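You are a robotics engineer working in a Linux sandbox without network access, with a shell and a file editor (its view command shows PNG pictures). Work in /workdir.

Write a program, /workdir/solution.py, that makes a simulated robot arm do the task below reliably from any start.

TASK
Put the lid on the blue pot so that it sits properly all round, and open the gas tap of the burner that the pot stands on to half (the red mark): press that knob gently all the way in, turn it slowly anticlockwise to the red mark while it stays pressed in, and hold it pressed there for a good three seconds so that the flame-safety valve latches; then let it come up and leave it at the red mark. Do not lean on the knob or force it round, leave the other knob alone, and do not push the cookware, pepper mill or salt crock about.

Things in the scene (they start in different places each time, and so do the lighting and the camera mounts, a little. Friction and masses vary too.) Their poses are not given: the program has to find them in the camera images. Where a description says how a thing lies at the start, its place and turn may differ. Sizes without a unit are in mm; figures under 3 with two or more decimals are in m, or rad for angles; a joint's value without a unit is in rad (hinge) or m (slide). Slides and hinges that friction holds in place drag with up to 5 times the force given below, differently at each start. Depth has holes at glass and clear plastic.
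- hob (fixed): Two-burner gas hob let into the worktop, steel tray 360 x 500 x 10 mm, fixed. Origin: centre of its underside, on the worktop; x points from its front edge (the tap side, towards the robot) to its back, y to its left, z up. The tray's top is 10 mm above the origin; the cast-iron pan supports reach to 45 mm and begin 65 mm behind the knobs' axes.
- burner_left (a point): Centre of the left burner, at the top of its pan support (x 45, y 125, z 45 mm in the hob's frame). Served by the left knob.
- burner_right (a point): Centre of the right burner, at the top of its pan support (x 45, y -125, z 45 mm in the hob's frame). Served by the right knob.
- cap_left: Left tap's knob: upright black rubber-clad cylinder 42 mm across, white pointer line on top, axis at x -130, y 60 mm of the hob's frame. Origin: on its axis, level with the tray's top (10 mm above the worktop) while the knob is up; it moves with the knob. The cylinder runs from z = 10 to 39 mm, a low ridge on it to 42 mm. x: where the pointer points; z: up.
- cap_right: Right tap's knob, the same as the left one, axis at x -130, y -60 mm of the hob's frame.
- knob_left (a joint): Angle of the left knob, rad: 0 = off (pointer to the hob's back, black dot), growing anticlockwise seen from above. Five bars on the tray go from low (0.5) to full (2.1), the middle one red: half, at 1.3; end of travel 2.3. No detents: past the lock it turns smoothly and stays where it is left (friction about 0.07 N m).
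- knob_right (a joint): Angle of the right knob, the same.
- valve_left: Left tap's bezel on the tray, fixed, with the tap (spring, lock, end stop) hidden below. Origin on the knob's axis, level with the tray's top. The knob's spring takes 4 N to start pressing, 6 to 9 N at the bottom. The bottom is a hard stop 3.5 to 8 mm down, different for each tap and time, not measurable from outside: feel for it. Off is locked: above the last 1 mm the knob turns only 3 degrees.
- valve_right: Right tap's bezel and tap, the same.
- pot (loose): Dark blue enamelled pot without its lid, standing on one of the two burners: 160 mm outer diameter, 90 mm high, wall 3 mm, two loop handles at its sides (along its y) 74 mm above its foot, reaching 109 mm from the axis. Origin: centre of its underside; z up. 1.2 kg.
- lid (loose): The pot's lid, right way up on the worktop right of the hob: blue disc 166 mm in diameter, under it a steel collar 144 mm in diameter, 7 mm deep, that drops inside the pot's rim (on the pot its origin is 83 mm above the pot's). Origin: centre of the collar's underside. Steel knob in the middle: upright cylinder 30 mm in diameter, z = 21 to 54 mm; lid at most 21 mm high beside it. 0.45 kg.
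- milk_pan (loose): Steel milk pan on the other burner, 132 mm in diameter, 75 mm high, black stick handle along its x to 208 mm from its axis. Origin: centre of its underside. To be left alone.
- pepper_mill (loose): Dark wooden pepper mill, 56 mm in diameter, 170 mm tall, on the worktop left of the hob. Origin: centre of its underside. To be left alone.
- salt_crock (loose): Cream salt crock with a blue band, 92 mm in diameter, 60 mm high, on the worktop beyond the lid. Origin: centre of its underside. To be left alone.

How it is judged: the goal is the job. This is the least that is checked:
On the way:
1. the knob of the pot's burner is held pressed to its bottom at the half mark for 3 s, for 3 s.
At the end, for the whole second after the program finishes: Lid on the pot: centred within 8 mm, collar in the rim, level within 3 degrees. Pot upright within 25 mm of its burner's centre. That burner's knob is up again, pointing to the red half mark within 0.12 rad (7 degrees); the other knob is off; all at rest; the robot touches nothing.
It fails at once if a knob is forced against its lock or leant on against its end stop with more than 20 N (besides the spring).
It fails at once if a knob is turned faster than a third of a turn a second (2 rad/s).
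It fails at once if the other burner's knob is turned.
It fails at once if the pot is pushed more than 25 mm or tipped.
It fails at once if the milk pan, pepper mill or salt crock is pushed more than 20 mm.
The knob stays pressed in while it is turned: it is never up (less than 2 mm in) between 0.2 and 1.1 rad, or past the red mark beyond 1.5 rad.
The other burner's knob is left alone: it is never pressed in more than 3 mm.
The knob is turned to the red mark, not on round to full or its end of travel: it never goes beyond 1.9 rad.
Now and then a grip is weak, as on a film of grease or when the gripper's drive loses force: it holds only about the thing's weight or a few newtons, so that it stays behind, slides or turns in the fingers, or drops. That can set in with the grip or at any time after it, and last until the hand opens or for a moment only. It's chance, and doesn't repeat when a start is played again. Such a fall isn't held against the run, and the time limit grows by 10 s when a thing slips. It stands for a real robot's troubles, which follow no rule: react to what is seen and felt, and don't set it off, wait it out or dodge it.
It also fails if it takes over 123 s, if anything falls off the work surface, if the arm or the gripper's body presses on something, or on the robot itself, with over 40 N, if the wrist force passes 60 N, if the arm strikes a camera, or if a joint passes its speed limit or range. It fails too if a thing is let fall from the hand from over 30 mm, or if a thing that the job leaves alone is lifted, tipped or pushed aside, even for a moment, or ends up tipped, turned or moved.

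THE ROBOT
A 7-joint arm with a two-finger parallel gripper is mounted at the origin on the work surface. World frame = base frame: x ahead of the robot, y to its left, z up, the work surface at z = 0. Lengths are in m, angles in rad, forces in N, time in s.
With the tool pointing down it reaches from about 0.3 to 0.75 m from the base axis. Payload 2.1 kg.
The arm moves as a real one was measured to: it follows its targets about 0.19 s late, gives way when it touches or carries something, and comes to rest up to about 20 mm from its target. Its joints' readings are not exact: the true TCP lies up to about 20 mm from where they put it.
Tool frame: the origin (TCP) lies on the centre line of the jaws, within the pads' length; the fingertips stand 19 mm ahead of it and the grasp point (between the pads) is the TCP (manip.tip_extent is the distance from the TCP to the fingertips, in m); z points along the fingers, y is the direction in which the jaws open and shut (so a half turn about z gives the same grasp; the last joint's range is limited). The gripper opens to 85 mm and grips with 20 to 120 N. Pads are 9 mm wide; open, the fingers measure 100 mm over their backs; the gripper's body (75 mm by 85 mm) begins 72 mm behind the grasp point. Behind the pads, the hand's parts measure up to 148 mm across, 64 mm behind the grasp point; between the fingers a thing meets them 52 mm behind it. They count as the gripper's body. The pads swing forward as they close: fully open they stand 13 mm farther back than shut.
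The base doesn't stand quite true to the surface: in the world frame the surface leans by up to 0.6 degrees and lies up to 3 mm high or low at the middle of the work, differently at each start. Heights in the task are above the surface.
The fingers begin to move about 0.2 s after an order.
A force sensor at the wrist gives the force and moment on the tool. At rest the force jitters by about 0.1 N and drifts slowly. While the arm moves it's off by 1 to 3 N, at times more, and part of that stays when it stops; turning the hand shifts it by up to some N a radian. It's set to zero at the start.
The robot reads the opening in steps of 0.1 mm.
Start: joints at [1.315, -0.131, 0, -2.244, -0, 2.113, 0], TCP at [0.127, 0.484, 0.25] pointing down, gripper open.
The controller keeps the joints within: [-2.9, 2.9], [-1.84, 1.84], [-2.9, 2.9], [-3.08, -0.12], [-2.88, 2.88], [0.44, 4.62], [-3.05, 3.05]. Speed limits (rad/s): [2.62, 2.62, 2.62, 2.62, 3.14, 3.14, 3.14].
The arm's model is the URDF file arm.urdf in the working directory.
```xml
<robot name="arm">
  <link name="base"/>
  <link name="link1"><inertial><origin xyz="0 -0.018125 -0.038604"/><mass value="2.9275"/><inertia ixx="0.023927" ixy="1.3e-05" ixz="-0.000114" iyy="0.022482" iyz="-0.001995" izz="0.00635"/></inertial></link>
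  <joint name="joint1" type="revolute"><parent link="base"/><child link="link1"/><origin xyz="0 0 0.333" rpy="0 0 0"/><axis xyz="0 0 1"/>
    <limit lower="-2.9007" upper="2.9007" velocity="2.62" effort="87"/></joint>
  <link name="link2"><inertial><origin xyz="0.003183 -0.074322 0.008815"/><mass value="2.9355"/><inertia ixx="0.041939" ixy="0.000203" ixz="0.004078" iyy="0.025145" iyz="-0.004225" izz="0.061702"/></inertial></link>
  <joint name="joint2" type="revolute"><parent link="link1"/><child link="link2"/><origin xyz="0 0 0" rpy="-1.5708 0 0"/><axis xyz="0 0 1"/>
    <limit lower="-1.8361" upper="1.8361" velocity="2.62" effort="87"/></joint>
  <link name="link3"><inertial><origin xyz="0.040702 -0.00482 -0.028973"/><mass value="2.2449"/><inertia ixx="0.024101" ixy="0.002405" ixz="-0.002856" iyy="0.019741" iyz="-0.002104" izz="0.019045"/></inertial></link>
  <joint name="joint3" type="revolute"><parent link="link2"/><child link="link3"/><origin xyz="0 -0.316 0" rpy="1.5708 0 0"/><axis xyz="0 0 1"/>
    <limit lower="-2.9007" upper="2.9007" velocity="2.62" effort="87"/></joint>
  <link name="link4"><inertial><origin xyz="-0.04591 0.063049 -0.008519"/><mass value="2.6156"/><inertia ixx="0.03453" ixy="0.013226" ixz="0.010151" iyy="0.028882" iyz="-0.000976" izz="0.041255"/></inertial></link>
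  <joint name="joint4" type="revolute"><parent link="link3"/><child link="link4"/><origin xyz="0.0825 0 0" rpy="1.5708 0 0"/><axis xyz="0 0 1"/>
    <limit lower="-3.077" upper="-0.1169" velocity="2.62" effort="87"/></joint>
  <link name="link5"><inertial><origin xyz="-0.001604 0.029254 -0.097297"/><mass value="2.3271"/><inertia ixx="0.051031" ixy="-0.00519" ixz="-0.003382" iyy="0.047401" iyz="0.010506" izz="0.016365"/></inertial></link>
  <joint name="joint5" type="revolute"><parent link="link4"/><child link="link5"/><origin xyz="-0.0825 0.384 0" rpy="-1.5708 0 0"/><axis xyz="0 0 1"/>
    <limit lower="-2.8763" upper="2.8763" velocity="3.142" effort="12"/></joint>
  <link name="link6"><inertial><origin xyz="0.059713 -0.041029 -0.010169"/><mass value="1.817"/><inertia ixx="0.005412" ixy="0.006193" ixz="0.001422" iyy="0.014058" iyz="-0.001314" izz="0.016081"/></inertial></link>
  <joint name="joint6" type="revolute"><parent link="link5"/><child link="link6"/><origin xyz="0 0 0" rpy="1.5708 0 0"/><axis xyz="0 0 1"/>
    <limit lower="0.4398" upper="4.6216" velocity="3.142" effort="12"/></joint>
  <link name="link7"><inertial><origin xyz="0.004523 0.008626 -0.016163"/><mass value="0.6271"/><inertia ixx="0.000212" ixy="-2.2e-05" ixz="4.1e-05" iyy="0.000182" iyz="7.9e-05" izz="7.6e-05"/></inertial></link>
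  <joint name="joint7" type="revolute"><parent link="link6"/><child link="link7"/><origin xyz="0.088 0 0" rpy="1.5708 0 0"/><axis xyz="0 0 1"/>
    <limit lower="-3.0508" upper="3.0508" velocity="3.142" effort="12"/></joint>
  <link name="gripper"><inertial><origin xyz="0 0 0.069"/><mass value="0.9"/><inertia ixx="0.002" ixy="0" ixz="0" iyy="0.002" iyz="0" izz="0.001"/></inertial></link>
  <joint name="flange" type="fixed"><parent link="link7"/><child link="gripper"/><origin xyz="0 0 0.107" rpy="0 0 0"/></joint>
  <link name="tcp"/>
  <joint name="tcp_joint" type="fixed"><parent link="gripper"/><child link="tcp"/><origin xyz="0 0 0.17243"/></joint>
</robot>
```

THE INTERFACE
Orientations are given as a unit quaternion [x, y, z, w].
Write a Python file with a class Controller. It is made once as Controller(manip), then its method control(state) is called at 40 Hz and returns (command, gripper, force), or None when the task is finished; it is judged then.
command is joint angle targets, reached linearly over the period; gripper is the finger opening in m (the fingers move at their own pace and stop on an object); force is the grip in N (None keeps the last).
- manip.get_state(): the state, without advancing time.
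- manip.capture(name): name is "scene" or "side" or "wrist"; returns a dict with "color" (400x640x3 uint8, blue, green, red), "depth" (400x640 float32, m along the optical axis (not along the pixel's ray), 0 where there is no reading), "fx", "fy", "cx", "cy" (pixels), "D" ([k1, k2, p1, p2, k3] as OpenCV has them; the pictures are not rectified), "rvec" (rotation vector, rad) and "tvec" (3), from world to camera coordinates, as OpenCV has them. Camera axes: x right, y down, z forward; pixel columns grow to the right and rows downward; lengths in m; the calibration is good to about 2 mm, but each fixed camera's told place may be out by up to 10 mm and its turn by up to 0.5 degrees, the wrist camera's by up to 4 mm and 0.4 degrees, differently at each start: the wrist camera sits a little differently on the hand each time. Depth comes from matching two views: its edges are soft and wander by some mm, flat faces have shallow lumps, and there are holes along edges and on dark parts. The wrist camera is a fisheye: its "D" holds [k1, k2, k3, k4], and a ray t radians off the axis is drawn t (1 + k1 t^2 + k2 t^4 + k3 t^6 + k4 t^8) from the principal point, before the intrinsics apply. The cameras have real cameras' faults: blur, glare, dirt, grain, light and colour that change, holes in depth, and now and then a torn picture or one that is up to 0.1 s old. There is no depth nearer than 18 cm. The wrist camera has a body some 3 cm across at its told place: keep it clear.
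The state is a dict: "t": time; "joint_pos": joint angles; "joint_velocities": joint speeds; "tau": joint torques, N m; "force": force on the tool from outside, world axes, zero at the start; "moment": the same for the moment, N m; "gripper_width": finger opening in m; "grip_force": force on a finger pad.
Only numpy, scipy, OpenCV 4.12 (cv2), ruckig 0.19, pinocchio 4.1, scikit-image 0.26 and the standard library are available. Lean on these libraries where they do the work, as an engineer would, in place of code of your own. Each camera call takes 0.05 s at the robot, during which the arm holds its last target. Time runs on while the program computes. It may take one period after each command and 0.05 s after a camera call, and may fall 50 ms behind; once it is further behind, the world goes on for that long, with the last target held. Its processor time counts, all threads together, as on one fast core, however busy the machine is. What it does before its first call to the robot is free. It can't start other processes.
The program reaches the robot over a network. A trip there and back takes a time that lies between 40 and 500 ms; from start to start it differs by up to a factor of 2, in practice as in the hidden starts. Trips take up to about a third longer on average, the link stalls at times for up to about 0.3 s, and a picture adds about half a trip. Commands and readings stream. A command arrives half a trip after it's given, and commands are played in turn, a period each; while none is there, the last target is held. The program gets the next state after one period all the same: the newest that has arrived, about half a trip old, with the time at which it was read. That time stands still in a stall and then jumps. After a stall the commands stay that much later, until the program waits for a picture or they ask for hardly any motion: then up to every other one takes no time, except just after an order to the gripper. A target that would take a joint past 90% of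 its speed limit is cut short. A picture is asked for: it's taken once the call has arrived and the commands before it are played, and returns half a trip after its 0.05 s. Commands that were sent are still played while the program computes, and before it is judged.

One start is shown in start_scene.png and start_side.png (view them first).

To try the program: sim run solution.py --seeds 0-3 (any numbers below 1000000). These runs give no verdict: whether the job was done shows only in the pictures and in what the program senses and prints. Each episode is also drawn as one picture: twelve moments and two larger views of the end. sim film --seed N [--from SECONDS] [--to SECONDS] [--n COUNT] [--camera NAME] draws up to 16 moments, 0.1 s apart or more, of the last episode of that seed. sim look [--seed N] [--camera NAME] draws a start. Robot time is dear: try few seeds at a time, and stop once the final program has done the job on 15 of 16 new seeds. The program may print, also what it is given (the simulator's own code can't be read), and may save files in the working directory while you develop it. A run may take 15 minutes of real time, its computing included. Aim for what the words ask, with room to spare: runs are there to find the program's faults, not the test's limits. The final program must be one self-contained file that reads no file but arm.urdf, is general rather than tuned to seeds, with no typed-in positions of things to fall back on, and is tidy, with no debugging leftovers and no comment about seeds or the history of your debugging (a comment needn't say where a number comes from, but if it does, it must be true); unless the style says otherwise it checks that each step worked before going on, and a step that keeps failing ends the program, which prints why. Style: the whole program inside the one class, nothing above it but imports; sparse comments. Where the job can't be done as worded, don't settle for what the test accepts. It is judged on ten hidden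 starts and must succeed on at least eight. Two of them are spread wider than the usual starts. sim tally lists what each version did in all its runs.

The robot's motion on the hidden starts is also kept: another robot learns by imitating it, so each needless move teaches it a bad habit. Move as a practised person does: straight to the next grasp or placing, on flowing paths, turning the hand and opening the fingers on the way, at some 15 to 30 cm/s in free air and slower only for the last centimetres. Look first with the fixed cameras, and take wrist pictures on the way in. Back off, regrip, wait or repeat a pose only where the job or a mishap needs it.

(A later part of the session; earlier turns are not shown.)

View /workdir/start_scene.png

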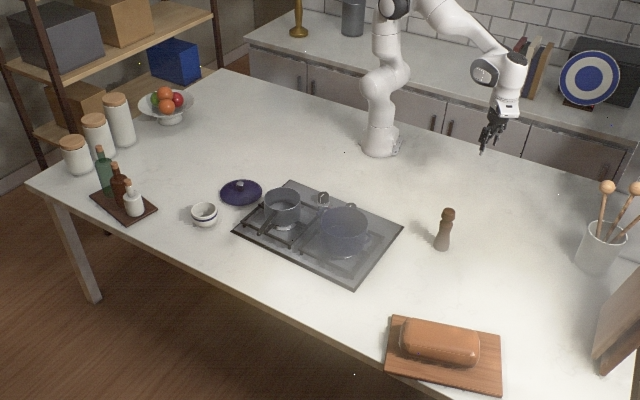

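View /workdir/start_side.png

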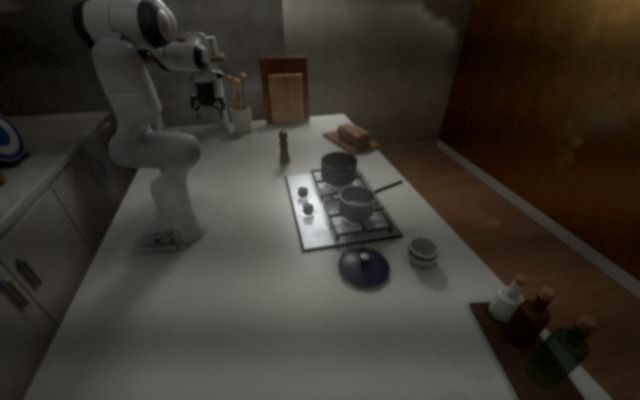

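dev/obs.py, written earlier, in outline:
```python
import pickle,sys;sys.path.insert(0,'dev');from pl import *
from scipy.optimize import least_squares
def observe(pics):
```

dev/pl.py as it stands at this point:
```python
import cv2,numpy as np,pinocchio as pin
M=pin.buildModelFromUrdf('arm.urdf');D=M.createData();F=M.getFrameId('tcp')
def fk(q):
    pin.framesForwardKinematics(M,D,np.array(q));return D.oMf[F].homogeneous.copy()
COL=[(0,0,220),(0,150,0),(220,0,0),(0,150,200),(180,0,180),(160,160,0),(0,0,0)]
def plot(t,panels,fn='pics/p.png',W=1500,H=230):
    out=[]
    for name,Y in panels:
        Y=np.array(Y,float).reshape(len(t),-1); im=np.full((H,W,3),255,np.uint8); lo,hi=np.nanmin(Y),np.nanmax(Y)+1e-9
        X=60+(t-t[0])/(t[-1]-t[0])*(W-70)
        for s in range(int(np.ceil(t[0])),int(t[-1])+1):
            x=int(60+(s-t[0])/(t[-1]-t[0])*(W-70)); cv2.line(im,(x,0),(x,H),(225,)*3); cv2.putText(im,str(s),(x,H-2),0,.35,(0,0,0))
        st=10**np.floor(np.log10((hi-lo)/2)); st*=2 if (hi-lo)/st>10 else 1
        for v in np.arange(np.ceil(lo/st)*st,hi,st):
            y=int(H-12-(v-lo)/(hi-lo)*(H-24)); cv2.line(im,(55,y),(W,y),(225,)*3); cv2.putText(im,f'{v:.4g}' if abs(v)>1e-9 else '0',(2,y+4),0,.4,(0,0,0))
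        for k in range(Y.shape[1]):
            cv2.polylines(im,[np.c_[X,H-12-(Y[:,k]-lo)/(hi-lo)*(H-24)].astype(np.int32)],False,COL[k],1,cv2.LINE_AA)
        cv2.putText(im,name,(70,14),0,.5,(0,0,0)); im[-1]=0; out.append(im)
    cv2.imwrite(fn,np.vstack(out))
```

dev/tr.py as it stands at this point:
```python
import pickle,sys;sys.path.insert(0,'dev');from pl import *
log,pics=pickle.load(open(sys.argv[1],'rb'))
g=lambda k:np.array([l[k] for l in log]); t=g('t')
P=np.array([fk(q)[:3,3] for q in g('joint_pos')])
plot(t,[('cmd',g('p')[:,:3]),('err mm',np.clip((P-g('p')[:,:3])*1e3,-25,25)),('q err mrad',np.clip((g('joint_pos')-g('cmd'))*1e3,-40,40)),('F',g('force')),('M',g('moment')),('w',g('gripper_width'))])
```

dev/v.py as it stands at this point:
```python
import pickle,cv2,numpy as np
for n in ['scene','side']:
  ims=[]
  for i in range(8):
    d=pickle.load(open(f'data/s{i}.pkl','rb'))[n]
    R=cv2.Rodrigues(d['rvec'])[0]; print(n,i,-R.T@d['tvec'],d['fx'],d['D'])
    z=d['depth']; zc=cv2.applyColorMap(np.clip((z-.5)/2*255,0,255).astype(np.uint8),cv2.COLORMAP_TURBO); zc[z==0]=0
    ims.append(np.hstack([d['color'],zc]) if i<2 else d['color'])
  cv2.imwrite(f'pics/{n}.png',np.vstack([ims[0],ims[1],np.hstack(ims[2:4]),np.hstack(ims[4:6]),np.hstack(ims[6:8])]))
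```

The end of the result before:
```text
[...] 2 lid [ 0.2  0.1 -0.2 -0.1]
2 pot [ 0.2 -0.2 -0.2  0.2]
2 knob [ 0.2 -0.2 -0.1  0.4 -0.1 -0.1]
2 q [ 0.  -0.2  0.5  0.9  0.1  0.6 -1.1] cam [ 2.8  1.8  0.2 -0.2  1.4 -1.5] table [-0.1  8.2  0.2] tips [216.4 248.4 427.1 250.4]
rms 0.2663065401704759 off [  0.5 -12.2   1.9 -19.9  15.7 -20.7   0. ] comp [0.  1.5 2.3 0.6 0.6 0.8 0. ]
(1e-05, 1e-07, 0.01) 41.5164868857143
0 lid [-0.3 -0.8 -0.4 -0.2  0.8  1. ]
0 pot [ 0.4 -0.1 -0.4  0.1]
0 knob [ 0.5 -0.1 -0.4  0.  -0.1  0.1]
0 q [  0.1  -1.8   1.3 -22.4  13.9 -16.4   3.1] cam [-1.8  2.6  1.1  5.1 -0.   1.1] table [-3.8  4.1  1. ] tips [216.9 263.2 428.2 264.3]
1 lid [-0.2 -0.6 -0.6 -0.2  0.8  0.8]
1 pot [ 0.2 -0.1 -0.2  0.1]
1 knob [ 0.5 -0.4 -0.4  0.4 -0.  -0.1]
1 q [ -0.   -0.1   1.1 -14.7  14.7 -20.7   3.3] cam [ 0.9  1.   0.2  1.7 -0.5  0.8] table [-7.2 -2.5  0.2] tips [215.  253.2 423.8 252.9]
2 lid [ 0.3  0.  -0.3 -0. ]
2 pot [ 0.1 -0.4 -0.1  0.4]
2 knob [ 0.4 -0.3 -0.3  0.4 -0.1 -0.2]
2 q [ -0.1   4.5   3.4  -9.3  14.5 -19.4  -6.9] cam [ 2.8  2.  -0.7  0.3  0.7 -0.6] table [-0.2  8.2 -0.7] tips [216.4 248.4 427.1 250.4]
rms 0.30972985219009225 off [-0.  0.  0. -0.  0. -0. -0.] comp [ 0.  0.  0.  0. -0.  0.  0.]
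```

```bash
cd /workdir; cat > dev/prof.py <<'E'
import sys;sys.path.insert(0,'dev');from obs import *
runs=pickle.load(open('data/obs.pkl','rb'));ims=[]
for fn,run in zip(['e0','e4','e5'],runs):
  pics=[d for d in pickle.load(open(f'data/{fn}.pkl','rb'))[1] if 400<d['fx']<450]; r=rays(pics[0])
  for d,o in zip(pics,run):
    P=(r*d['depth'][...,None])[d['depth']>.18]; n,p=o['ob']['plane']; h=(P-p)@n
    if d['tag']=='lid':
        v=P-o['ob']['lid']; rr=np.linalg.norm(v-np.outer(v@n,n),axis=1)
        print(np.array([np.median(h[abs(rr-x)<.001]) for x in np.arange(.005,.09,.005)])*1e3)
    if d['tag'] in('knob','knob3'):
        c=o['ob']['knob'];v=P-c; rr=np.linalg.norm(v-np.outer(v@n,n),axis=1)
        print(np.array([np.percentile(h[abs(rr-x)<.001],30) for x in np.arange(.004,.04,.002)])*1e3)
        R=cv2.Rodrigues(d['rvec'])[0]; ex=R[:,0]-n*(n@R[:,0]);ex/=np.linalg.norm(ex);ey=np.cross(n,ex);g=np.mgrid[-100:101,-100:101]*.0005
        K=np.array([[d['fx'],0,d['cx']],[0,d['fy'],d['cy']],[0,0,1]]);row=[]
        for dz in(.0025,-.0395):
            X=c+n*dz-g[0][...,None]*ex-g[1][...,None]*ey
            uv=cv2.fisheye.projectPoints(X.reshape(1,-1,3),np.zeros(3),np.zeros(3),K,d['D'])[0].reshape(201,201,2).astype(np.float32)
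            im=cv2.remap(d['color'],uv,None,1);im[100,100]=(0,255,0);row.append(im)
        ims.append(np.vstack(row))
cv2.imwrite('pics/v.png',cv2.resize(np.hstack(ims),None,fx=1.4,fy=1.4))
E
python dev/prof.py
```

View /workdir/pics/v.png

```text
[54.1 54.  21.9 20.7 20.2 19.7 19.2 18.7 18.2 17.7 17.2 16.2 14.8 13.3 11.8 10.8  0.3]
[50.9 49.4 49.1 49.1 49.  49.1 49.  47.  22.2 11.5 11.2 10.2  9.6  9.7  9.7  9.8  9.7  9.7]
[51.1 49.5 49.2 49.1 49.  49.  49.  48.9 26.3 11.4 11.3 10.3  9.7  9.7  9.7  9.7  9.7  9.8]
[54.  53.9 21.6 20.8 20.1 19.7 19.2 18.7 18.2 17.7 17.2 16.2 14.7 13.2 11.7 10.8  0.2]
[51.  49.8 49.2 49.1 49.1 49.  48.9 47.4 23.7 11.5 11.2 10.4  9.8  9.7  9.8  9.8  9.8  9.7]
[51.  49.5 49.3 49.1 49.1 49.  49.  48.7 24.1 11.4 11.2 10.5  9.7  9.7  9.7  9.7  9.8  9.8]
[53.9 53.9 21.9 20.5 20.2 19.7 19.2 18.7 18.2 17.8 17.2 16.2 14.7 13.2 11.7 10.7  0.3]
[50.8 49.6 49.1 49.1 49.  49.  48.9 42.2 20.3 11.6 11.2 10.2  9.8  9.7  9.7  9.8  9.7  9.7]
[51.2 49.5 48.9 48.9 48.9 48.8 48.9 48.3 21.2 11.5 11.3 10.4  9.8  9.7  9.7  9.7  9.8  9.8]
```

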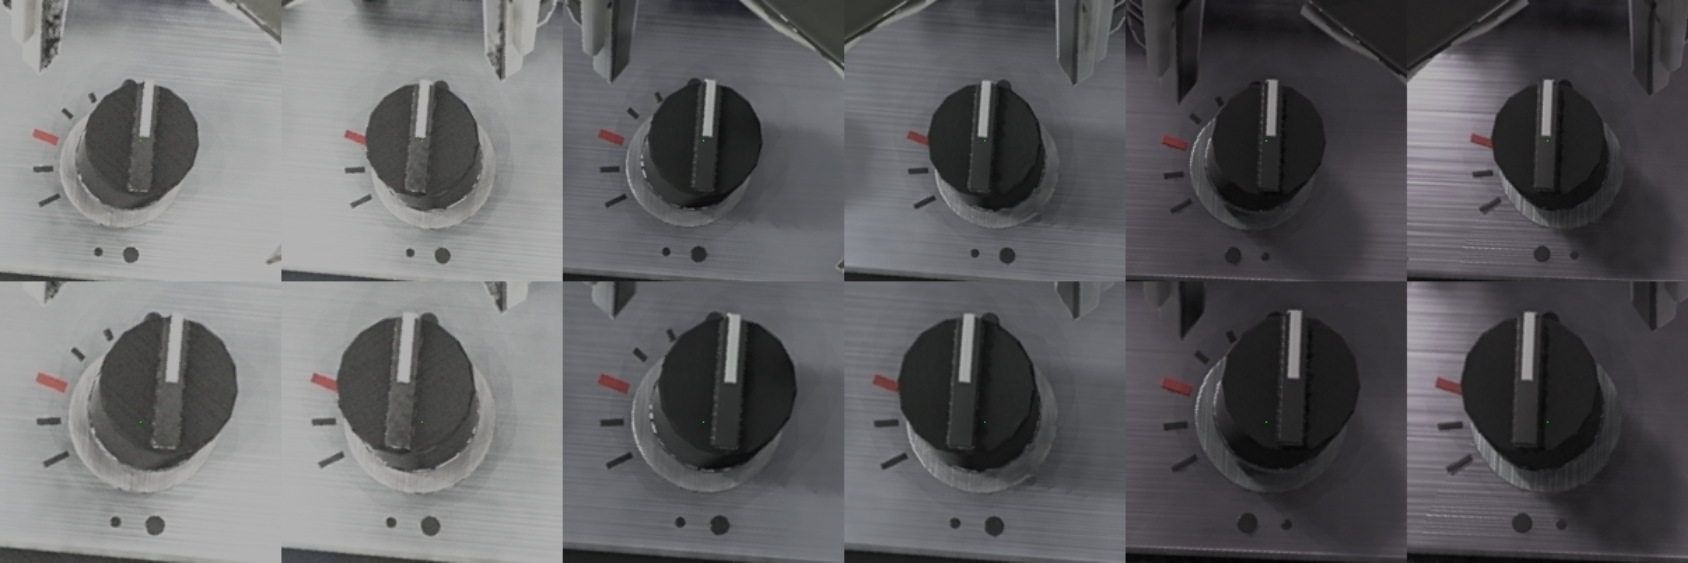

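```bash
cd /workdir; cat > solution.py <<'E'
from collections import deque
from types import SimpleNamespace

import cv2
import numpy as np
import pinocchio as pin
import ruckig
from scipy.interpolate import BPoly, CubicSpline
from scipy.optimize import least_squares


class Controller:
    """Puts the lid on the pot, then opens that burner's tap to the red mark."""

    class Failure(Exception):
        pass

    DT = 0.025
    UP = np.array([0.0, 0.0, 1.0])
    TRIES = 4

    # Arm model: joint reading offsets, servo springs and dampers, torque bias, friction.
    OFFSET = np.array([0.0, -1.4, 1.6, -18.1, 14.8, -18.5, 1.3]) * 1e-3
    K_HAND, K_JOINT = np.diag([400, 400, 400, 15, 15, 15]), np.diag([40, 30, 50, 25, 35, 25, 10])
    B_HAND, B_JOINT = np.diag([37, 37, 37, 2, 2, 2]), np.diag([4, 6, 5, 5, 3, 2, 1])
    ROTOR = np.array([0.14, 0.37, 0.12, 0.12, 0.04, 0.04, 0.04])
    BIAS = np.array([0.0, -1.65, 0.0, 0.78, 0.0, 0.1, 0.05])
    FRICTION = np.array([0.72, 0.95, 0.7, 0.92, 0.65, 0.73, 0.41])
    # Pixel midway between the open fingertips when the wrist camera sits as told.
    TIP_PIXEL, TIP_DEPTH = np.array([317.4, 257.0]), 0.17

    # Heights above the worktop; the lid's are above its own underside.
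    TRAY, RIM, SEAT = 0.010, 0.135, 0.128
    KNOB_TOP, KNOB_GRIP = 0.049, 0.048
    LID_TOP, LID_GRIP = 0.054, 0.045
    LID_PROFILE = ([0.02, 0.055, 0.06, 0.08], [0.0207, 0.0172, 0.0162, 0.0106])
    LID_WEIGHT = 4.4
    HOVER, CARRY = 0.07, 0.215
    HALF, PRESS, HOLD = 1.3, 15.0, 3.8
    OPEN = 0.07

    def __init__(self, manip):
        cv2.setNumThreads(1)
        self.manip = manip
        self.model = pin.buildModelFromUrdf("arm.urdf")
        self.data = self.model.createData()
        self.tcp, self.flange = self.model.getFrameId("tcp"), self.model.getFrameId("gripper")
        self.states = deque(maxlen=8)
        self.history = deque(maxlen=40)
        self.lag = 15.0
        self.width, self.grip = 0.085, 60.0
        self.push, self.touching = 0.0, False
        self.rays = self.table = None
        self.mount = np.zeros(3)
        self.job = self.run()

    def control(self, state):
        self.states.append(state)
        self.q = np.asarray(state["joint_pos"]) + self.OFFSET
        self.hand = self.fk(self.q)
        if not self.history:
            self.p, self.R = self.hand.translation.copy(), self.hand.rotation.copy()
            self.q_goal, self.q_ref = self.q.copy(), self.q.copy()
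            self.v_ref, self.slide = np.zeros(7), np.zeros(7)
        try:
            next(self.job)
        except StopIteration:
            return None
        except self.Failure as why:
            print("Stopped:", why)
            return None
        return self.servo(), self.width, self.grip

    # ---- The job

    def run(self):
        self.survey()
        yield from self.put_lid_on()
        yield from self.open_tap()
        print("Done: the lid is on and the tap is at the red mark.")

    def put_lid_on(self):
        side = (self.pot - self.lid)[:2]
        yaw = np.clip(np.arctan2(side[1], side[0]) - np.pi / 2, -0.9, 0.3)
        hover = self.lid + (self.LID_GRIP + self.HOVER) * self.UP
        bow = [np.array([hover[0], self.p[1] / 2, 0.28]), np.array([hover[0], hover[1], 0.28])]
        yield from self.move(bow + [hover], self.down(yaw))
        lid = yield from self.look_for_lid(self.lid)
        for _ in range(self.TRIES + 1):
            held = yield from self.pick_lid(lid, yaw)
            placed = held is not None and (yield from self.place_lid(held, yaw))
            if not placed:
                print("The lid slipped out of the fingers.")
            self.width, self.push, self.touching = self.OPEN, 0.0, False
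            yield from self.wait(0.35)
            near = self.p.copy()
            clear = near[2] + self.HOVER - 0.01 if placed else max(near[2], 0.2)
            yield from self.move([np.r_[near[:2], clear]], self.down(yaw))
            lid = yield from self.look_for_lid(near)
            if self.seated(lid):
                return
            print("The lid is not on the pot; taking it again.")
        raise self.Failure("the lid could not be seated on the pot")

    def look_for_lid(self, near):
        for attempt in range(3):
            view = yield from self.look()
            lid = self.find_lid(view, near)
            if lid is not None:
                return lid
            if attempt < 2:
                yield from self.move([self.p + 0.06 * self.UP])
        raise self.Failure("the lid is not to be seen")

    def pick_lid(self, lid, yaw):
        """Grips the lid's knob; returns the lid's origin in the hand's frame, or None."""
        R = self.down(yaw, lid.axis)
        grasp = lid.origin + self.LID_GRIP * lid.axis
        if np.linalg.norm((grasp - self.p)[:2]) > 0.045 or lid.axis[2] < 0.99:
            hover = grasp + self.HOVER * lid.axis
            yield from self.move([np.r_[hover[:2], max(hover[2], self.p[2])], hover], R)
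            lid = yield from self.look_for_lid(grasp)
            R = self.down(yaw, lid.axis)
            grasp = lid.origin + self.LID_GRIP * lid.axis
        self.width = 0.06
        above = grasp + 0.8 * ((self.p - grasp) @ lid.axis) * lid.axis
        yield from self.move([above, above, grasp], R, speed=0.15, gentle=0.012)
        if not (yield from self.close(0.030)):
            return None
        offset = self.hand.actInv(lid.origin)
        offset[1] = 0.0
        return pin.SE3(self.hand.rotation.T @ R, offset)

    def place_lid(self, held, yaw):
        """Carries the lid to the pot and sets it down; False if it is lost on the way."""
        def lost():
            return self.states[-1]["gripper_width"] < 0.02

        level = self.down(yaw, self.normal())
        R = level @ held.rotation.T
        # From beside the pot the wrist camera sees its wall past the lid.
        beside = self.on_table(self.pot + 0.115 * level[:, 1], self.CARRY)
        top = np.r_[self.p[:2], beside[2] + 0.005]
        self.push = -self.LID_WEIGHT
        if not (yield from self.move([top, top + 0.1 * (beside - top), beside], R, abort=lost)):
            return False
        for _ in range(3):
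            view = yield from self.look()
            if lost():
                return False
            pot = self.find_pot(view)
            if pot is not None:
                break
        else:
            raise self.Failure("the pot's wall is not to be seen")
        self.pot = pot
        loaded = self.force()
        seat = self.on_table(pot, self.SEAT) - R @ held.translation
        above = np.r_[seat[:2], self.p[2]]

        def landed():
            return self.force() > loaded + 2.5

        def stop():
            return lost() or (self.hand.translation[2] < above[2] - 0.015 and self.force() > loaded + 9)

        yield from self.move([above, above, seat], speed=0.16, gentle=0.025, abort=stop)
        self.push, self.touching = 1.0, True
        yield from self.move([self.p - 0.012 * self.UP], speed=0.015, abort=lambda: lost() or landed())
        return not lost()

    def seated(self, lid):
        error = lid.origin - self.on_table(self.pot, self.SEAT)
        tilt = np.linalg.norm(np.cross(lid.axis, self.normal()))
        return np.linalg.norm(error[:2]) < 0.008 and abs(error[2]) < 0.003 and tilt < np.radians(1.5)

    def open_tap(self):
        hover = self.on_table(self.knob, self.KNOB_GRIP + self.HOVER)
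        over = np.r_[hover[:2], self.p[2]]
        yield from self.move([over, over, hover], self.down(self.hob_yaw - self.HALF / 2, self.normal()))
        self.mark, latched = None, False
        for attempt in range(self.TRIES + 1):
            turn = yield from self.look_at_knob()
            if latched and abs(turn) < 0.08:
                return
            if attempt == self.TRIES:
                break
            latched = yield from self.work_knob(turn)
            yield from self.let_go()
        raise self.Failure("the tap could not be latched at the red mark")

    def look_at_knob(self):
        """Finds the knob and its red mark; returns the angle still to be turned."""
        for _ in range(3):
            view = yield from self.look()
            top, match = self.find_disc(view, self.on_table(self.knob, self.KNOB_TOP), self.normal(), 0.021, 0.045)
            pointer = self.find_pointer(view, top) if match > 0.5 else None
            if pointer is None:
                continue
            self.knob = top
            if self.mark is None:
                self.mark = self.find_mark(view, top, pointer + self.HALF)
            return self.wrap(self.mark - pointer)
        raise self.Failure("the knob and its pointer are not to be seen")

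    def work_knob(self, turn):
        """Grips, presses, turns and holds the knob; False if the grip gives way."""
        axis = self.normal()
        yaw = self.hob_yaw - max(turn, 0.0) / 2
        grasp = self.on_table(self.knob, self.KNOB_GRIP)
        above = grasp + 0.8 * (self.p[2] - grasp[2]) * axis
        self.grip = 80.0
        yield from self.move([above, above, grasp], self.down(yaw, axis), speed=0.15, gentle=0.012)
        self.rest = self.p.copy()
        if not (yield from self.close(0.042)):
            return False
        self.rest = self.hand.translation.copy()
        self.p = self.rest.copy()
        self.touching = True
        if not (yield from self.press()):
            print("The knob would not go to its stop.")
            return False
        bottom = self.travel()

        def sunk():
            return self.travel() > max(bottom + 0.003, 0.013)

        for _ in range(3):
            if abs(turn) > 0.04:
                yaw += turn
                if not (yield from self.move([self.p], self.down(yaw, axis), spin=0.55, abort=sunk, each=self.lean)):
                    break
            view = yield from self.look(each=self.lean)
            since = self.states[-1]["t"]
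            pointer = self.find_pointer(view, self.knob - bottom * axis)
            turn = 0.0 if pointer is None else self.wrap(self.mark - pointer)
            if abs(turn) > 0.04:
                if yaw + turn > self.hob_yaw + 1.3:
                    break
                continue
            deadline = since + 3 * self.HOLD
            while not sunk() and self.states[-1]["t"] < deadline:
                if self.force() - self.tare < self.PRESS - 4 or self.travel() < bottom - 0.001:
                    since = self.states[-1]["t"]
                if self.states[-1]["t"] > since + self.HOLD:
                    return True
                self.lean()
                yield
            break
        print("The knob slipped in the fingers.")
        return False

    def press(self):
        """Builds up a push well above the spring's, until the knob goes no further."""
        depths = deque(maxlen=12)
        for k in range(int(5.0 / self.DT)):
            share = min(k * self.DT / 1.2, 1.0)
            self.p = self.rest - 0.006 * share * self.normal()
            if share < 1.0:
                self.push = (self.PRESS - 1) * share
            elif k * self.DT > 1.7:
                self.lean()
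            yield
            depths.append(self.travel())
            if depths[-1] > 0.012:
                return False
            firm = self.force() - self.tare > self.PRESS - 2.5
            if share == 1.0 and firm and np.ptp(depths) < 0.0003 and depths[-1] > 0.002:
                return True
        return False

    def lean(self):
        error = self.PRESS - (self.force() - self.tare)
        self.push = np.clip(self.push + 0.7 * self.DT * np.clip(error, -4, 4), self.PRESS - 6, self.PRESS + 6)

    def travel(self):
        return self.rest[2] - self.hand.translation[2]

    def let_go(self):
        start, push = self.p.copy(), self.push
        for share in np.linspace(0, 1, 28):
            self.p, self.push = start + share * (self.rest - start), (1 - share) * push
            yield
        self.width = self.OPEN
        yield from self.wait(0.45)
        self.touching = False
        yield from self.move([self.on_table(self.knob, self.KNOB_GRIP + self.HOVER)], speed=0.18)

    def close(self, size):
        """Shuts the fingers; True if they stop on a thing of that size."""
        yield from self.wait(0.1)
        self.width = 0.0
        for k in range(int(2.5 / self.DT)):
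            yield
            state = self.states[-1]
            widths = [s["gripper_width"] for s in self.states]
            if widths[-1] > size + 0.008:
                self.tare = self.force()
            elif widths[-1] < size - 0.008:
                return False
            elif np.ptp(widths[-5:]) < 0.0005 and state["grip_force"] > 0.4 * self.grip:
                return True
        return False

    # ---- Motion

    def fk(self, q):
        pin.framesForwardKinematics(self.model, self.data, q)
        return self.data.oMf[self.tcp].copy()

    def jacobian(self, q, frame):
        return pin.computeFrameJacobian(self.model, self.data, q, frame, pin.LOCAL_WORLD_ALIGNED).copy()

    def ik(self, q):
        q, free = q.copy(), [0, 1, 3, 4, 5, 6]
        for _ in range(3):
            pose = self.fk(q)
            error = np.r_[self.p - pose.translation, pin.log3(self.R @ pose.rotation.T)]
            J = self.jacobian(q, self.tcp)[:, free]
            q[free] += np.clip(np.linalg.solve(J.T @ J + 1e-4 * np.eye(6), J.T @ error), -0.015, 0.015)
            q = np.clip(q, self.model.lowerPositionLimit + 0.1, self.model.upperPositionLimit - 0.1)
            q[3] = min(q[3], -0.6)
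        return q

    def servo(self):
        """Joint targets that make the soft arm follow the wanted pose and push down as asked."""
        self.q_goal = self.ik(self.q_goal)
        accel = 400 * (self.q_goal - self.q_ref) - 36 * self.v_ref
        self.v_ref = self.v_ref + accel * self.DT
        self.q_ref = self.q_ref + self.v_ref * self.DT
        self.history.appendleft(self.q_ref)
        if np.linalg.norm(self.states[-1]["joint_velocities"]) > 0.25:
            self.lag += 0.1 * (np.linalg.norm(np.array(self.history) - self.q, axis=1).argmin() - self.lag)
        wanted = self.v_ref / 0.01
        if not self.touching:
            behind = self.history[min(round(self.lag), len(self.history) - 1)] - self.q
            wanted = wanted + np.clip(behind / 0.0015, -1, 1)
        self.slide += 0.35 * (np.clip(wanted, -1, 1) - self.slide)

        J = self.jacobian(self.q_ref, self.flange)
        inertia = pin.crba(self.model, self.data, self.q_ref)
        inertia = np.triu(inertia) + np.triu(inertia, 1).T + np.diag(self.ROTOR)
        torque = self.BIAS + self.FRICTION * self.slide + inertia @ accel
        torque += (J.T @ self.B_HAND @ J + self.B_JOINT) @ self.v_ref
        torque -= self.push * self.jacobian(self.q_ref, self.tcp)[2]
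        return self.q_ref - self.OFFSET + np.linalg.solve(J.T @ self.K_HAND @ J + self.K_JOINT, torque)

    def move(self, points, R=None, speed=0.28, gentle=0.0, spin=1.0, abort=None, each=None):
        """Follows a Bezier curve, slowly for its last `gentle` metres; False if aborted."""
        u = np.linspace(0, 1, 200)
        curve = BPoly(np.array([self.p, *points])[:, None], [0, 1])(u)
        arc = np.r_[0, np.cumsum(np.linalg.norm(np.diff(curve, axis=0), axis=1) + 1e-9)]
        start = self.R
        turn = np.zeros(3) if R is None else pin.log3(R @ start.T)
        path = CubicSpline(arc, curve)
        distance = self.profile(arc[-1], speed, gentle) if arc[-1] > 1e-4 else np.zeros(1)
        angle = np.linalg.norm(turn)
        steps = max(len(distance), int((angle / spin + 0.4) / self.DT) if angle > 0.05 else 1)
        distance = np.interp(np.linspace(0, 1, steps), np.linspace(0, 1, len(distance)), distance)
        rate = np.minimum(np.minimum(np.arange(steps), np.arange(steps)[::-1]) + 1, 16)
        for s, share in zip(distance, np.cumsum(rate) / rate.sum()):
            if abort and abort():
                return False
            self.p, self.R = path(s), pin.exp3(share * turn) @ start
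            if each:
                each()
            yield
        return True

    def profile(self, length, speed, gentle):
        slow = 0.04
        stages = [(length, 0.0, speed)]
        if 0 < gentle < length - 0.01:
            stages = [(length - gentle, slow, speed), (length, 0.0, slow)]
        planner, request, result = ruckig.Ruckig(1, self.DT), ruckig.InputParameter(1), ruckig.OutputParameter(1)
        request.max_acceleration, request.max_jerk = [0.7], [5.0]
        distance = []
        for target, final, limit in stages:
            request.target_position, request.target_velocity, request.max_velocity = [target], [final], [limit]
            status = ruckig.Result.Working
            while status == ruckig.Result.Working:
                status = planner.update(request, result)
                result.pass_to_input(request)
                distance.append(result.new_position[0])
        return np.array(distance)

    def wait(self, seconds, each=None):
        for _ in range(round(seconds / self.DT)):
            if each:
                each()
            yield

    def force(self):
        return np.mean([s["force"][2] for s in self.states])

    @staticmethod
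    def down(yaw, axis=(0.0, 0.0, 1.0)):
        z = -np.asarray(axis)
        y = np.cross(z, [np.cos(yaw), np.sin(yaw), 0.0])
        y /= np.linalg.norm(y)
        return np.column_stack([np.cross(y, z), y, z])

    @staticmethod
    def wrap(angle):
        return (angle + np.pi) % (2 * np.pi) - np.pi

    # ---- Fixed cameras

    def survey(self):
        """Rough places of the lid, the pot and the pot's knob."""
        self.calibrate_wrist(self.manip.capture("wrist"))
        for _ in range(3):
            found = [self.find_things(self.manip.capture(name)) for name in ("side", "scene")]
            places = []
            for (a, match_a), (b, match_b) in zip(*found):
                if min(match_a, match_b) > 1 and np.linalg.norm(a - b) < 0.045:
                    places.append((2 * a + b) / 3)
                elif max(match_a, match_b) > 1:
                    places.append(a if match_a > match_b else b)
            if len(places) == 3 and abs(np.linalg.norm(places[0] - places[1]) - 0.25) < 0.05:
                break
        else:
            raise self.Failure("the fixed cameras do not show the pot, the milk pan and the lid")
        self.pot, pan, self.lid = (np.r_[xy, 0.0] for xy in places)
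        side = np.sign(self.pot[1] - pan[1])
        left = side * (self.pot - pan) / np.linalg.norm(self.pot - pan)
        back = np.cross(left, self.UP)
        self.hob_yaw = np.arctan2(back[1], back[0])
        self.knob = (self.pot + pan) / 2 - 0.175 * back + 0.06 * side * left

    def find_things(self, shot):
        """(xy, match) of the pot, the milk pan and the lid; a match over 1 is a find."""
        cell, corner, shape = 0.004, np.array([0.15, -0.8]), (200, 375)
        v, u = np.nonzero(shot["depth"])
        z = shot["depth"][v, u]
        points = np.column_stack([(u - shot["cx"]) / shot["fx"] * z, (v - shot["cy"]) / shot["fy"] * z, z])
        points = (points - shot["tvec"]) @ cv2.Rodrigues(shot["rvec"])[0]
        index = np.floor((points[:, :2] - corner) / cell).astype(int)
        inside = (index >= 0).all(1) & (index < shape).all(1) & (abs(points[:, 2] - 0.1) < 0.15)
        points, index = points[inside], np.ravel_multi_index(index[inside].T, shape)
        flat = points[abs(points[:, 2]) < 0.035][::5]
        if len(flat) < 500:
            return [(corner, 0.0)] * 3
        for _ in range(6):
            plane = self.fit_plane(flat)
            error = self.above(flat, plane)
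            flat = flat[abs(error) < 2 * error.std()]
        height = self.above(points, plane)
        xy = (np.moveaxis(np.indices(shape), 0, -1) + 0.5) * cell + corner
        radius = np.hypot(*np.mgrid[-30:31, -30:31]) * cell

        def count(low, high):
            chosen = index[(height > low) & (height < high)]
            return np.bincount(chosen, minlength=np.prod(shape)).reshape(shape).astype(np.float32)

        def ring(grid, inner, outer):
            kernel = ((radius >= inner) & (radius < outer)).astype(np.float32)
            return cv2.filter2D(grid, -1, kernel / kernel.sum(), borderType=cv2.BORDER_CONSTANT)

        def rim(low, high, size):
            grid = cv2.GaussianBlur(np.minimum(count(low, high), 1), (0, 0), 0.8)
            return ring(grid, size - 0.007, size + 0.006) - ring(grid, 0, size - 0.018)

        def share(low, high, inner, outer):
            return ring(count(low, high), inner, outer) / (ring(count(-1, 1), inner, outer) + 0.02)

        def best(score):
            return xy.reshape(-1, 2)[score.argmax()], score.max()

        pot = best(rim(0.118, 0.15, 0.079) / 0.13)
        pan = best(rim(0.095, 0.13, 0.066) / 0.2 * (abs(np.linalg.norm(xy - pot[0], axis=2) - 0.25) < 0.04))
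        lid = share(0.006, 0.026, 0.035, 0.075) * share(-1, 0.006, 0.092, 0.112)
        lid *= np.clip(2 * share(0.026, 0.062, 0, 0.018), 0, 1) * (xy[..., 1] < min(pot[0][1], pan[0][1]) - 0.15)
        return pot, pan, best(lid / 0.5)

    @staticmethod
    def fit_plane(points):
        return np.linalg.lstsq(np.c_[points[:, :2], np.ones(len(points))], points[:, 2], rcond=None)[0]

    @staticmethod
    def above(points, plane):
        return points[..., 2] - points[..., :2] @ plane[:2] - plane[2]

    # ---- Wrist camera

    def calibrate_wrist(self, shot):
        """Pixel rays, and the camera's shift on the hand from where the fingertips appear."""
        self.K = np.array([[shot["fx"], 0, shot["cx"]], [0, shot["fy"], shot["cy"]], [0, 0, 1]])
        self.D = np.asarray(shot["D"], float)
        rows, columns = shot["depth"].shape
        pixels = np.dstack(np.meshgrid(np.arange(columns), np.arange(rows))).astype(np.float32)
        rays = cv2.fisheye.undistortPoints(pixels, self.K, self.D)
        self.rays = np.dstack([rays, np.ones((rows, columns), np.float32)])
        near = cv2.morphologyEx((shot["depth"] < 0.2).astype(np.uint8), cv2.MORPH_OPEN, np.ones((7, 7)))
        labels = cv2.connectedComponents(near)[1]
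        hand = pixels[np.isin(labels, labels[-1]) & (labels > 0)]
        tips = []
        for side in (1, -1):
            finger = hand[(side * (hand[:, 0] - shot["cx"]) < -40) & (hand[:, 1] < 300)]
            if len(finger) < 60:
                return
            tips.append(finger[np.argsort(finger @ [-side, 1])[:60]].mean(0))
        shift = (np.mean(tips, axis=0) - self.TIP_PIXEL) * self.TIP_DEPTH / shot["fx"]
        if np.linalg.norm(shift) < 0.007:
            self.mount = np.r_[shift, 0.0]

    def look(self, each=None):
        """A wrist picture with its points in the world; also refits the worktop's plane."""
        yield from self.wait(0.3, each)
        shot = self.manip.capture("wrist")
        q = np.asarray(self.manip.get_state()["joint_pos"])
        told = pin.SE3(cv2.Rodrigues(shot["rvec"])[0], np.asarray(shot["tvec"], float)).inverse()
        pose = self.fk(q + self.OFFSET) * self.fk(q).inverse() * told * pin.SE3(np.eye(3), -self.mount)
        depth = np.where(shot["depth"] > 0, shot["depth"], np.nan)
        points = (self.rays * depth[..., None]) @ pose.rotation.T + pose.translation
        view = SimpleNamespace(color=shot["color"], points=points, pose=pose)
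        if not self.touching:
            self.fit_table(view)
        yield
        return view

    def fit_table(self, view):
        points = view.points[::4, ::4].reshape(-1, 3)
        points = points[abs(points[:, 2]) < 0.03]
        if len(points) < 500:
            raise self.Failure("the wrist camera does not show the worktop")
        plane = np.array([0, 0, np.percentile(points[:, 2], 25)]) if self.table is None else self.table
        for gate in (0.004, 0.003, 0.002, 0.0015, 0.0015):
            height = self.above(points, plane)
            step = self.TRAY * ((height > self.TRAY / 2) & (self.table is not None))
            plane = self.fit_plane((points - step[:, None] * self.UP)[abs(height - step) < gate])
        self.table = plane

    def normal(self):
        normal = np.r_[-self.table[:2], 1.0]
        return normal / np.linalg.norm(normal)

    def on_table(self, point, height):
        return np.r_[point[:2], point[:2] @ self.table[:2] + self.table[2] + height]

    def unwarp(self, view, image, centre, axis, reach, cell=0.0005):
        """The image as seen square on to a plane, and the place in the world of each cell."""
        frame = self.down(0.0, axis)
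        ticks = np.arange(-round(reach / cell), round(reach / cell) + 1) * cell
        places = centre + ticks[:, None, None] * frame[:, 0] - ticks[None, :, None] * frame[:, 1]
        local = (places - view.pose.translation) @ view.pose.rotation
        pixels = cv2.fisheye.distortPoints(local[..., :2] / local[..., 2:], self.K, self.D)
        return cv2.remap(image.astype(np.float32), pixels.astype(np.float32), None, cv2.INTER_LINEAR), places

    def find_disc(self, view, near, axis, radius, reach):
        """Centre of a round top in the plane through `near`, and how well it matches (to 1)."""
        height = (view.points - near) @ axis
        evidence = np.where(np.isnan(height), 0.3, np.where(abs(height) < 0.006, 1.0, -1.0))
        patch, places = self.unwarp(view, evidence, near, axis, reach + radius + 0.006)
        size = round((radius + 0.005) / 0.0005)
        r = np.hypot(*np.mgrid[-size:size + 1, -size:size + 1]) * 0.0005
        kernel = np.clip((radius - r) / 0.001, -1, 1) * (r < radius + 0.005)
        score = cv2.filter2D(patch, -1, (kernel / abs(kernel).sum()).astype(np.float32),
                             borderType=cv2.BORDER_CONSTANT)
        return places[score > score.max() - 0.01].mean(0), score.max()

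    def find_lid(self, view, near):
        """Origin and axis of the lid, lying level or not, or None."""
        cell, size = 0.002, 250
        points = view.points[::2, ::2].reshape(-1, 3)
        points = points[np.linalg.norm(points - view.pose.translation, axis=1) > 0.185]
        corner = near[:2] - cell * size / 2
        index = np.floor((points[:, :2] - corner) / cell).astype(int)
        inside = ((index >= 0) & (index < size)).all(1)
        points, index = points[inside], tuple(index[inside].T)
        relief = np.zeros((size, size), np.float32)
        np.maximum.at(relief, index, points[:, 2])

        def shaped(image, operation, across):
            return cv2.morphologyEx(image, operation, cv2.getStructuringElement(cv2.MORPH_ELLIPSE, (across, across)))

        relief = shaped(shaped(relief, cv2.MORPH_CLOSE, 5), cv2.MORPH_OPEN, 9)
        count, labels = cv2.connectedComponents((shaped(relief, cv2.MORPH_TOPHAT, 25) > 0.015).astype(np.uint8))
        peaks = [points[labels[index] == k] for k in range(1, count)]
        tops = [np.median(p[p[:, 2] > np.percentile(p[:, 2], 90) - 0.01], axis=0) for p in peaks if len(p) > 20]
        for top in sorted(tops, key=lambda top: np.linalg.norm((top - near)[:2]))[:8]:
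            lid = self.fit_lid(view, points, top)
            if lid is not None:
                return lid
        return None

    def fit_lid(self, view, points, top):
        points = points[np.linalg.norm(points - top, axis=1) < 0.09]
        axis = self.UP
        for gate in (0.025, 0.01, 0.004, 0.002):
            height = (points - top) @ axis
            r = np.linalg.norm(points - top - height[:, None] * axis, axis=1)
            drop = self.LID_TOP - np.interp(r, *self.LID_PROFILE)
            dome = (r > 0.024) & (r < 0.072)
            fits = dome & (abs(height + drop) < gate)
            if fits.sum() < 150:
                return None
            plane = self.fit_plane(points[fits] + drop[fits, None] * axis)
            axis = np.r_[-plane[:2], 1.0] / np.linalg.norm(np.r_[plane[:2], 1.0])
            top = top - self.above(top, plane) * self.UP
            if gate == 0.004:
                top, match = self.find_disc(view, top, axis, 0.015, 0.01)
        if match < 0.6 or fits.sum() < 0.7 * dome.sum():
            return None
        return SimpleNamespace(origin=top - self.LID_TOP * axis, axis=axis)

    def find_pot(self, view):
        points = view.points[::2, ::2].reshape(-1, 3)
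        height = self.above(points, self.table)
        wall = (height > 0.07) & (height < 0.128) & (np.linalg.norm(points[:, :2] - self.pot[:2], axis=1) < 0.115)
        xy = points[wall, :2] + (self.RIM - height[wall, None]) * self.normal()[:2]
        if len(xy) < 100:
            return None
        to_camera = view.pose.translation[:2] - xy

        def misfit(centre):
            outside = ((xy - centre) * to_camera).sum(1) > 0
            return np.linalg.norm(xy - centre, axis=1) - np.where(outside, 0.080, 0.077)

        centre = self.pot[:2]
        for scale in (0.006, 0.001):
            centre = least_squares(misfit, centre, loss="cauchy", f_scale=scale).x
        return np.r_[centre, 0.0] if (abs(misfit(centre)) < 0.002).mean() > 0.45 else None

    def find_pointer(self, view, top):
        """Heading of the white line on the knob, or None."""
        patch, places = self.unwarp(view, view.color.min(2), top + 0.003 * self.UP, self.normal(), 0.025)
        offsets = places[..., :2] - top[:2]
        within = np.linalg.norm(offsets, axis=2) < 0.0185
        ridge = cv2.morphologyEx(cv2.GaussianBlur(patch, (0, 0), 1), cv2.MORPH_TOPHAT, np.ones((15, 15))) * within
        count, labels = cv2.connectedComponents((ridge > 0.5 * np.percentile(ridge[within], 98)).astype(np.uint8))
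        if count < 2:
            return None
        line = offsets[labels == 1 + np.bincount(labels.ravel(), ridge.ravel())[1:].argmax()]
        if len(line) < 80:
            return None
        middle = line.mean(0)
        core = line
        for _ in range(2):
            spread, axes = np.linalg.eigh(np.cov(core.T))
            along = axes[:, 1] * np.sign(axes[:, 1] @ middle)
            core = line[abs((line - middle) @ along) < 0.0065]
        if spread[1] < 4 * spread[0] or abs(along[0] * middle[1] - along[1] * middle[0]) > 0.004:
            return None
        return np.arctan2(along[1], along[0])

    def find_mark(self, view, top, expected):
        """Heading of the red mark from the knob's axis; `expected` if glare hides it."""
        centre = top - (self.KNOB_TOP - self.TRAY) * self.normal()
        patch, places = self.unwarp(view, view.color, centre, self.normal(), 0.045)
        offsets = places[..., :2] - centre[:2]
        angle = self.wrap(np.arctan2(offsets[..., 1], offsets[..., 0]) - expected)
        zone = (abs(np.linalg.norm(offsets, axis=2) - 0.036) < 0.007) & (abs(angle) < 0.25)
        red = cv2.GaussianBlur(np.log((patch[..., 2] + 10) / (patch[..., 1] + 10)), (0, 0), 1)[zone]
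        red -= np.median(red)
        if red.max() < 0.15:
            return expected
        return expected + angle[zone][red > red.max() / 2].mean()
E
cat > dev/hook.py <<'E'

import pickle as _pk, time as _tm
_Base=Controller
class _Spy:
    def __init__(s,m,o): s.m=m; s.o=o
    def get_state(s): return s.m.get_state()
    def capture(s,n):
        d=s.m.capture(n); e=dict(d,name=n,tag=n,st=s.m.get_state(),p=getattr(s.o,'p',None),table=s.o.table,touching=s.o.touching); s.o.pics.append(e); return d
class Controller(_Base):
    def __init__(s,m):
        s.pics=[]; s.log=[]; s.ev=[]
        _Base.__init__(s,_Spy(m,s))
    def say(s,*a):
        with np.printoptions(precision=1,suppress=True): print('%5.1f'%s.states[-1]['t'],*a)
    def control(s,st):
        try: r=_Base.control(s,st)
        except Exception:
            import traceback; traceback.print_exc(); print(traceback.format_exc()); r=None
        if r is None:
            _pk.dump((s.log,s.pics),open('/workdir/data/run_%.3f.pkl'%_tm.time(),'wb')); return None
        s.log.append(dict(st,cmd=r[0].copy(),p=s.p.copy(),R=s.R.copy(),qr=s.q_ref.copy(),hand=s.hand.translation.copy(),lag=s.lag,push=s.push,slide=s.slide.copy(),wc=s.width,touching=s.touching))
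        return r
    def survey(s):
        _Base.survey(s); s.say('survey pot',s.pot*1e3,'lid',s.lid*1e3,'knob',s.knob*1e3,'yaw %.2f'%s.hob_yaw,'mount',s.mount*1e3)
    def find_lid(s,v,n):
        r=_Base.find_lid(s,v,n); s.say('lid',*(() if r is None else (r.origin*1e3,r.axis[:2]*1e3)),'table',s.table*1e3); return r
    def find_pot(s,v):
        r=_Base.find_pot(s,v); s.say('pot',None if r is None else r*1e3,'table',s.table*1e3,'F %.1f'%(s.force()-s.tare)); return r
    def place_lid(s,h,y):
        s.say('held',h.translation*1e3,'w %.4f gf %.0f'%(s.states[-1]['gripper_width'],s.states[-1]['grip_force']))
        r=yield from _Base.place_lid(s,h,y)
        s.say('placed',r,(s.hand.act(h.translation)-s.on_table(s.pot,s.SEAT))*1e3,'F %.1f'%(s.force()-s.tare)); return r
    def seated(s,l):
        r=_Base.seated(s,l); s.say('seated',r,(l.origin-s.on_table(s.pot,s.SEAT))*1e3,'tilt %.2f'%np.degrees(np.linalg.norm(np.cross(l.axis,s.normal())))); return r
    def find_pointer(s,v,t):
        r=_Base.find_pointer(s,v,t); s.say('pointer',r and round(r,3),'to go',r and s.mark and round(s.wrap(s.mark-r),3),'top',t*1e3); return r
    def find_mark(s,v,t,e):
        r=_Base.find_mark(s,v,t,e); s.say('mark-exp %.3f'%(r-e)); return r
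    def press(s):
        s.say('grip err',(s.hand.translation-s.on_table(s.knob,s.KNOB_GRIP))*1e3,'w %.4f gf %.0f'%(s.states[-1]['gripper_width'],s.states[-1]['grip_force']))
        r=yield from _Base.press(s); s.say('press',r,'travel %.1f F %.1f'%(s.travel()*1e3,s.force()-s.tare)); return r
    def let_go(s):
        s.say('let go travel %.1f F %.1f'%(s.travel()*1e3,s.force()-s.tare)); yield from _Base.let_go(s)
E
cat > dev/go.sh <<'E'
cd /workdir; cat solution.py dev/hook.py $EXTRA > dev/t.py
for i in "$@"; do sim run dev/t.py --seeds $i-$i | grep -v "^1 run"; mv data/run_*.pkl data/r$i.pkl; done
E
cat > dev/tr.py <<'E'
import pickle,sys;sys.path.insert(0,'dev');from pl import *
log,pics=pickle.load(open(sys.argv[1],'rb'))
if len(sys.argv)>2: log=[l for l in log if float(sys.argv[2])<l['t']<float(sys.argv[3])]
g=lambda k:np.array([l[k] for l in log]); t=g('t')
O=np.array([0.0, -1.4, 1.6, -18.1, 14.8, -18.5, 1.3])*1e-3
k=np.maximum(np.arange(len(t))-np.round(g('lag')).astype(int),0); qr=g('qr')[k]
Pr=np.array([fk(q)[:3,3] for q in qr])
plot(t,[('hand',g('hand')),('err mm',np.clip((g('hand')-Pr)*1e3,-12,12)),('q err mrad',np.clip((g('joint_pos')+O-qr)*1e3,-20,20)),('F, push',np.c_[g('force'),g('push')]),('M',g('moment')),('w mm, gf, lag',np.c_[g('gripper_width')*1e3,g('grip_force'),g('lag')])])
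E
python - <<'E'
import pickle,numpy as np,time
from solution import Controller as C
np.set_printoptions(precision=1,suppress=True)
class M: 
    def capture(s,n): return s.d[n]
    def get_state(s): return s.st
m=M()
for i in range(8):
    m.d=pickle.load(open(f'data/s{i}.pkl','rb')); c=C(m); t=time.time(); c.survey(); print(c.pot*1e3,c.lid*1e3,c.knob*1e3,c.mount*1e3,time.time()-t)
    if i in(0,4,5):
        c.mark=None
        for d in pickle.load(open(f'data/e{i}.pkl','rb'))[1][1:]:
            m.d={'wrist':d};m.st=d['st'];c.touching=False; t=time.time()
            g=c.look()
            try:
                while 1: next(g)
            except StopIteration as e: v=e.value
            if 'lid' in d['tag']: l=c.find_lid(v,c.lid); r=(l.origin*1e3,l.axis*1e3)
            elif 'pot' in d['tag']: r=c.find_pot(v)*1e3, c.find_lid(v,c.pot)
            else:
                top,mt=c.find_disc(v,c.on_table(c.knob,.049),c.normal(),.021,.045); p=c.find_pointer(v,top); r=top*1e3,mt,p,c.find_mark(v,top,p+1.3)-p
            print('   ',d['tag'],c.table*1e3,r,round(time.time()-t,2))
E
```

```text
[636.  -83.3   0. ] [ 461.3 -394.     0. ] [468.5  -0.7   0. ] [2.  2.7 0. ] 2.1859679222106934
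    lid2 [-4.6  0.4  3.3] (array([ 463.8, -398.1,    1.1]), array([   0.6,    2.4, 1000. ])) 0.97
    lid [-4.5 -0.1  3.5] (array([ 464.1, -397.4,    1.5]), array([   0.3,    2.9, 1000. ])) 0.2
    pot_side [-4.7 -0.4  4.9] (array([638.6, -87.8,   0. ]), None) 0.22
    pot [-4.5 -0.9  5.7] (array([637.9, -87.6,   0. ]), None) 0.18
    knob2 [-6.3  0.8  5.2] (array([467.9,  -7.7,  51.3]), np.float32(0.9347049), np.float64(-0.09833303530018295), np.float64(1.2627255768333123)) 0.06
    knob [-6.2  0.1  5.8] (array([467.9,  -7.3,  51.9]), np.float32(0.9633914), np.float64(-0.09001624320977192), np.float64(1.2491251326226573)) 0.06
    knob3 [1.4 0.4 2.5] (array([468.2,  -7.3,  52.1]), np.float32(0.96290994), np.float64(-0.0895766960881162), np.float64(1.2587216251761717)) 0.07
[662.7 -28.7   0. ] [ 490.7 -483.3    0. ] [482.5  20.4   0. ] [-1.3  2.2  0. ] 0.8844916820526123
[624.  -75.3   0. ] [ 561.3 -342.     0. ] [456.1   6.4   0. ] [1.5 2.5 0. ] 0.7316429615020752
[630.7 -87.3   0. ] [ 442.7 -468.7    0. ] [454.  -26.6   0. ] [1.1 1.2 0. ] 0.640369176864624
[657.3 -67.3   0. ] [ 484.  -324.7    0. ] [486.9   8.7   0. ] [ 0.9 -1.7  0. ] 0.6475317478179932
    lid2 [-7.6 -3.2  3.5] (array([ 485.9, -327.5,    0.9]), array([   3.7,    5.2, 1000. ])) 0.2
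    lid [-7.6 -4.   3.8] (array([ 485.5, -327.2,    1.4]), array([   3.6,    6.9, 1000. ])) 0.13
    pot_side [-7.8 -4.3  4.1] (array([658.9, -70. ,   0. ]), None) 0.14
    pot [-7.7 -4.9  4.5] (array([658.8, -70. ,   0. ]), None) 0.14
    knob2 [-8.4 -4.   3.7] (array([485.8,   9.2,  48.6]), np.float32(0.93985724), np.float64(-0.0852039128895565), np.float64(1.2778133723996594)) 0.05
    knob [-8.5 -4.5  4.4] (array([485.2,   9.8,  49.3]), np.float32(0.95706993), np.float64(-0.08366156015313711), np.float64(1.259649856962416)) 0.09
    knob3 [-5.7 -2.9  3.2] (array([485.6,  11.2,  49.4]), np.float32(0.9460004), np.float64(-0.09357755420369693), np.float64(1.2856694023839075)) 0.06
[661.3 203.3   0. ] [ 485.3 -440.7    0. ] [483.8 148.9   0. ] [ 1.5 -3.2  0. ] 0.490708589553833
    lid2 [-3.   9.   0.7] (array([ 479.9, -434.3,   -4.6]), array([  -0.1,   -6. , 1000. ])) 0.11
    lid [-3.3  8.4  0.9] (array([ 479.6, -434.6,   -4.3]), array([  -0.8,   -5.7, 1000. ])) 0.12
    pot_side [-2.8  7.4  0.9] (array([663.4, 202.8,   0. ]), None) 0.16
    pot [-2.1  6.8  1.1] (array([662.6, 203.5,   0. ]), None) 0.16
    knob2 [-3.4  8.   0. ] (array([485.5, 147.4,  48.5]), np.float32(0.8905634), np.float64(-0.05013765670512292), np.float64(1.2573733095673818)) 0.06
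    knob [-2.9  7.3  0.3] (array([485.8, 147.2,  49. ]), np.float32(0.89357233), np.float64(-0.05381720573216906), np.float64(1.2682309071882354)) 0.06
    knob3 [-2.3  6.6  0.2] (array([485.3, 147.6,  49.1]), np.float32(0.8973535), np.float64(-0.0545888306057463), np.float64(1.278436342436403)) 0.07
[657.3 175.3   0. ] [ 528.  -407.3    0. ] [481.  112.3   0. ] [1.9 1.1 0. ] 0.5505008697509766
[638.7 -32.7   0. ] [ 446.7 -436.7    0. ] [466.2  39.9   0. ] [0.  0.5 0. ] 0.6826865673065186
```

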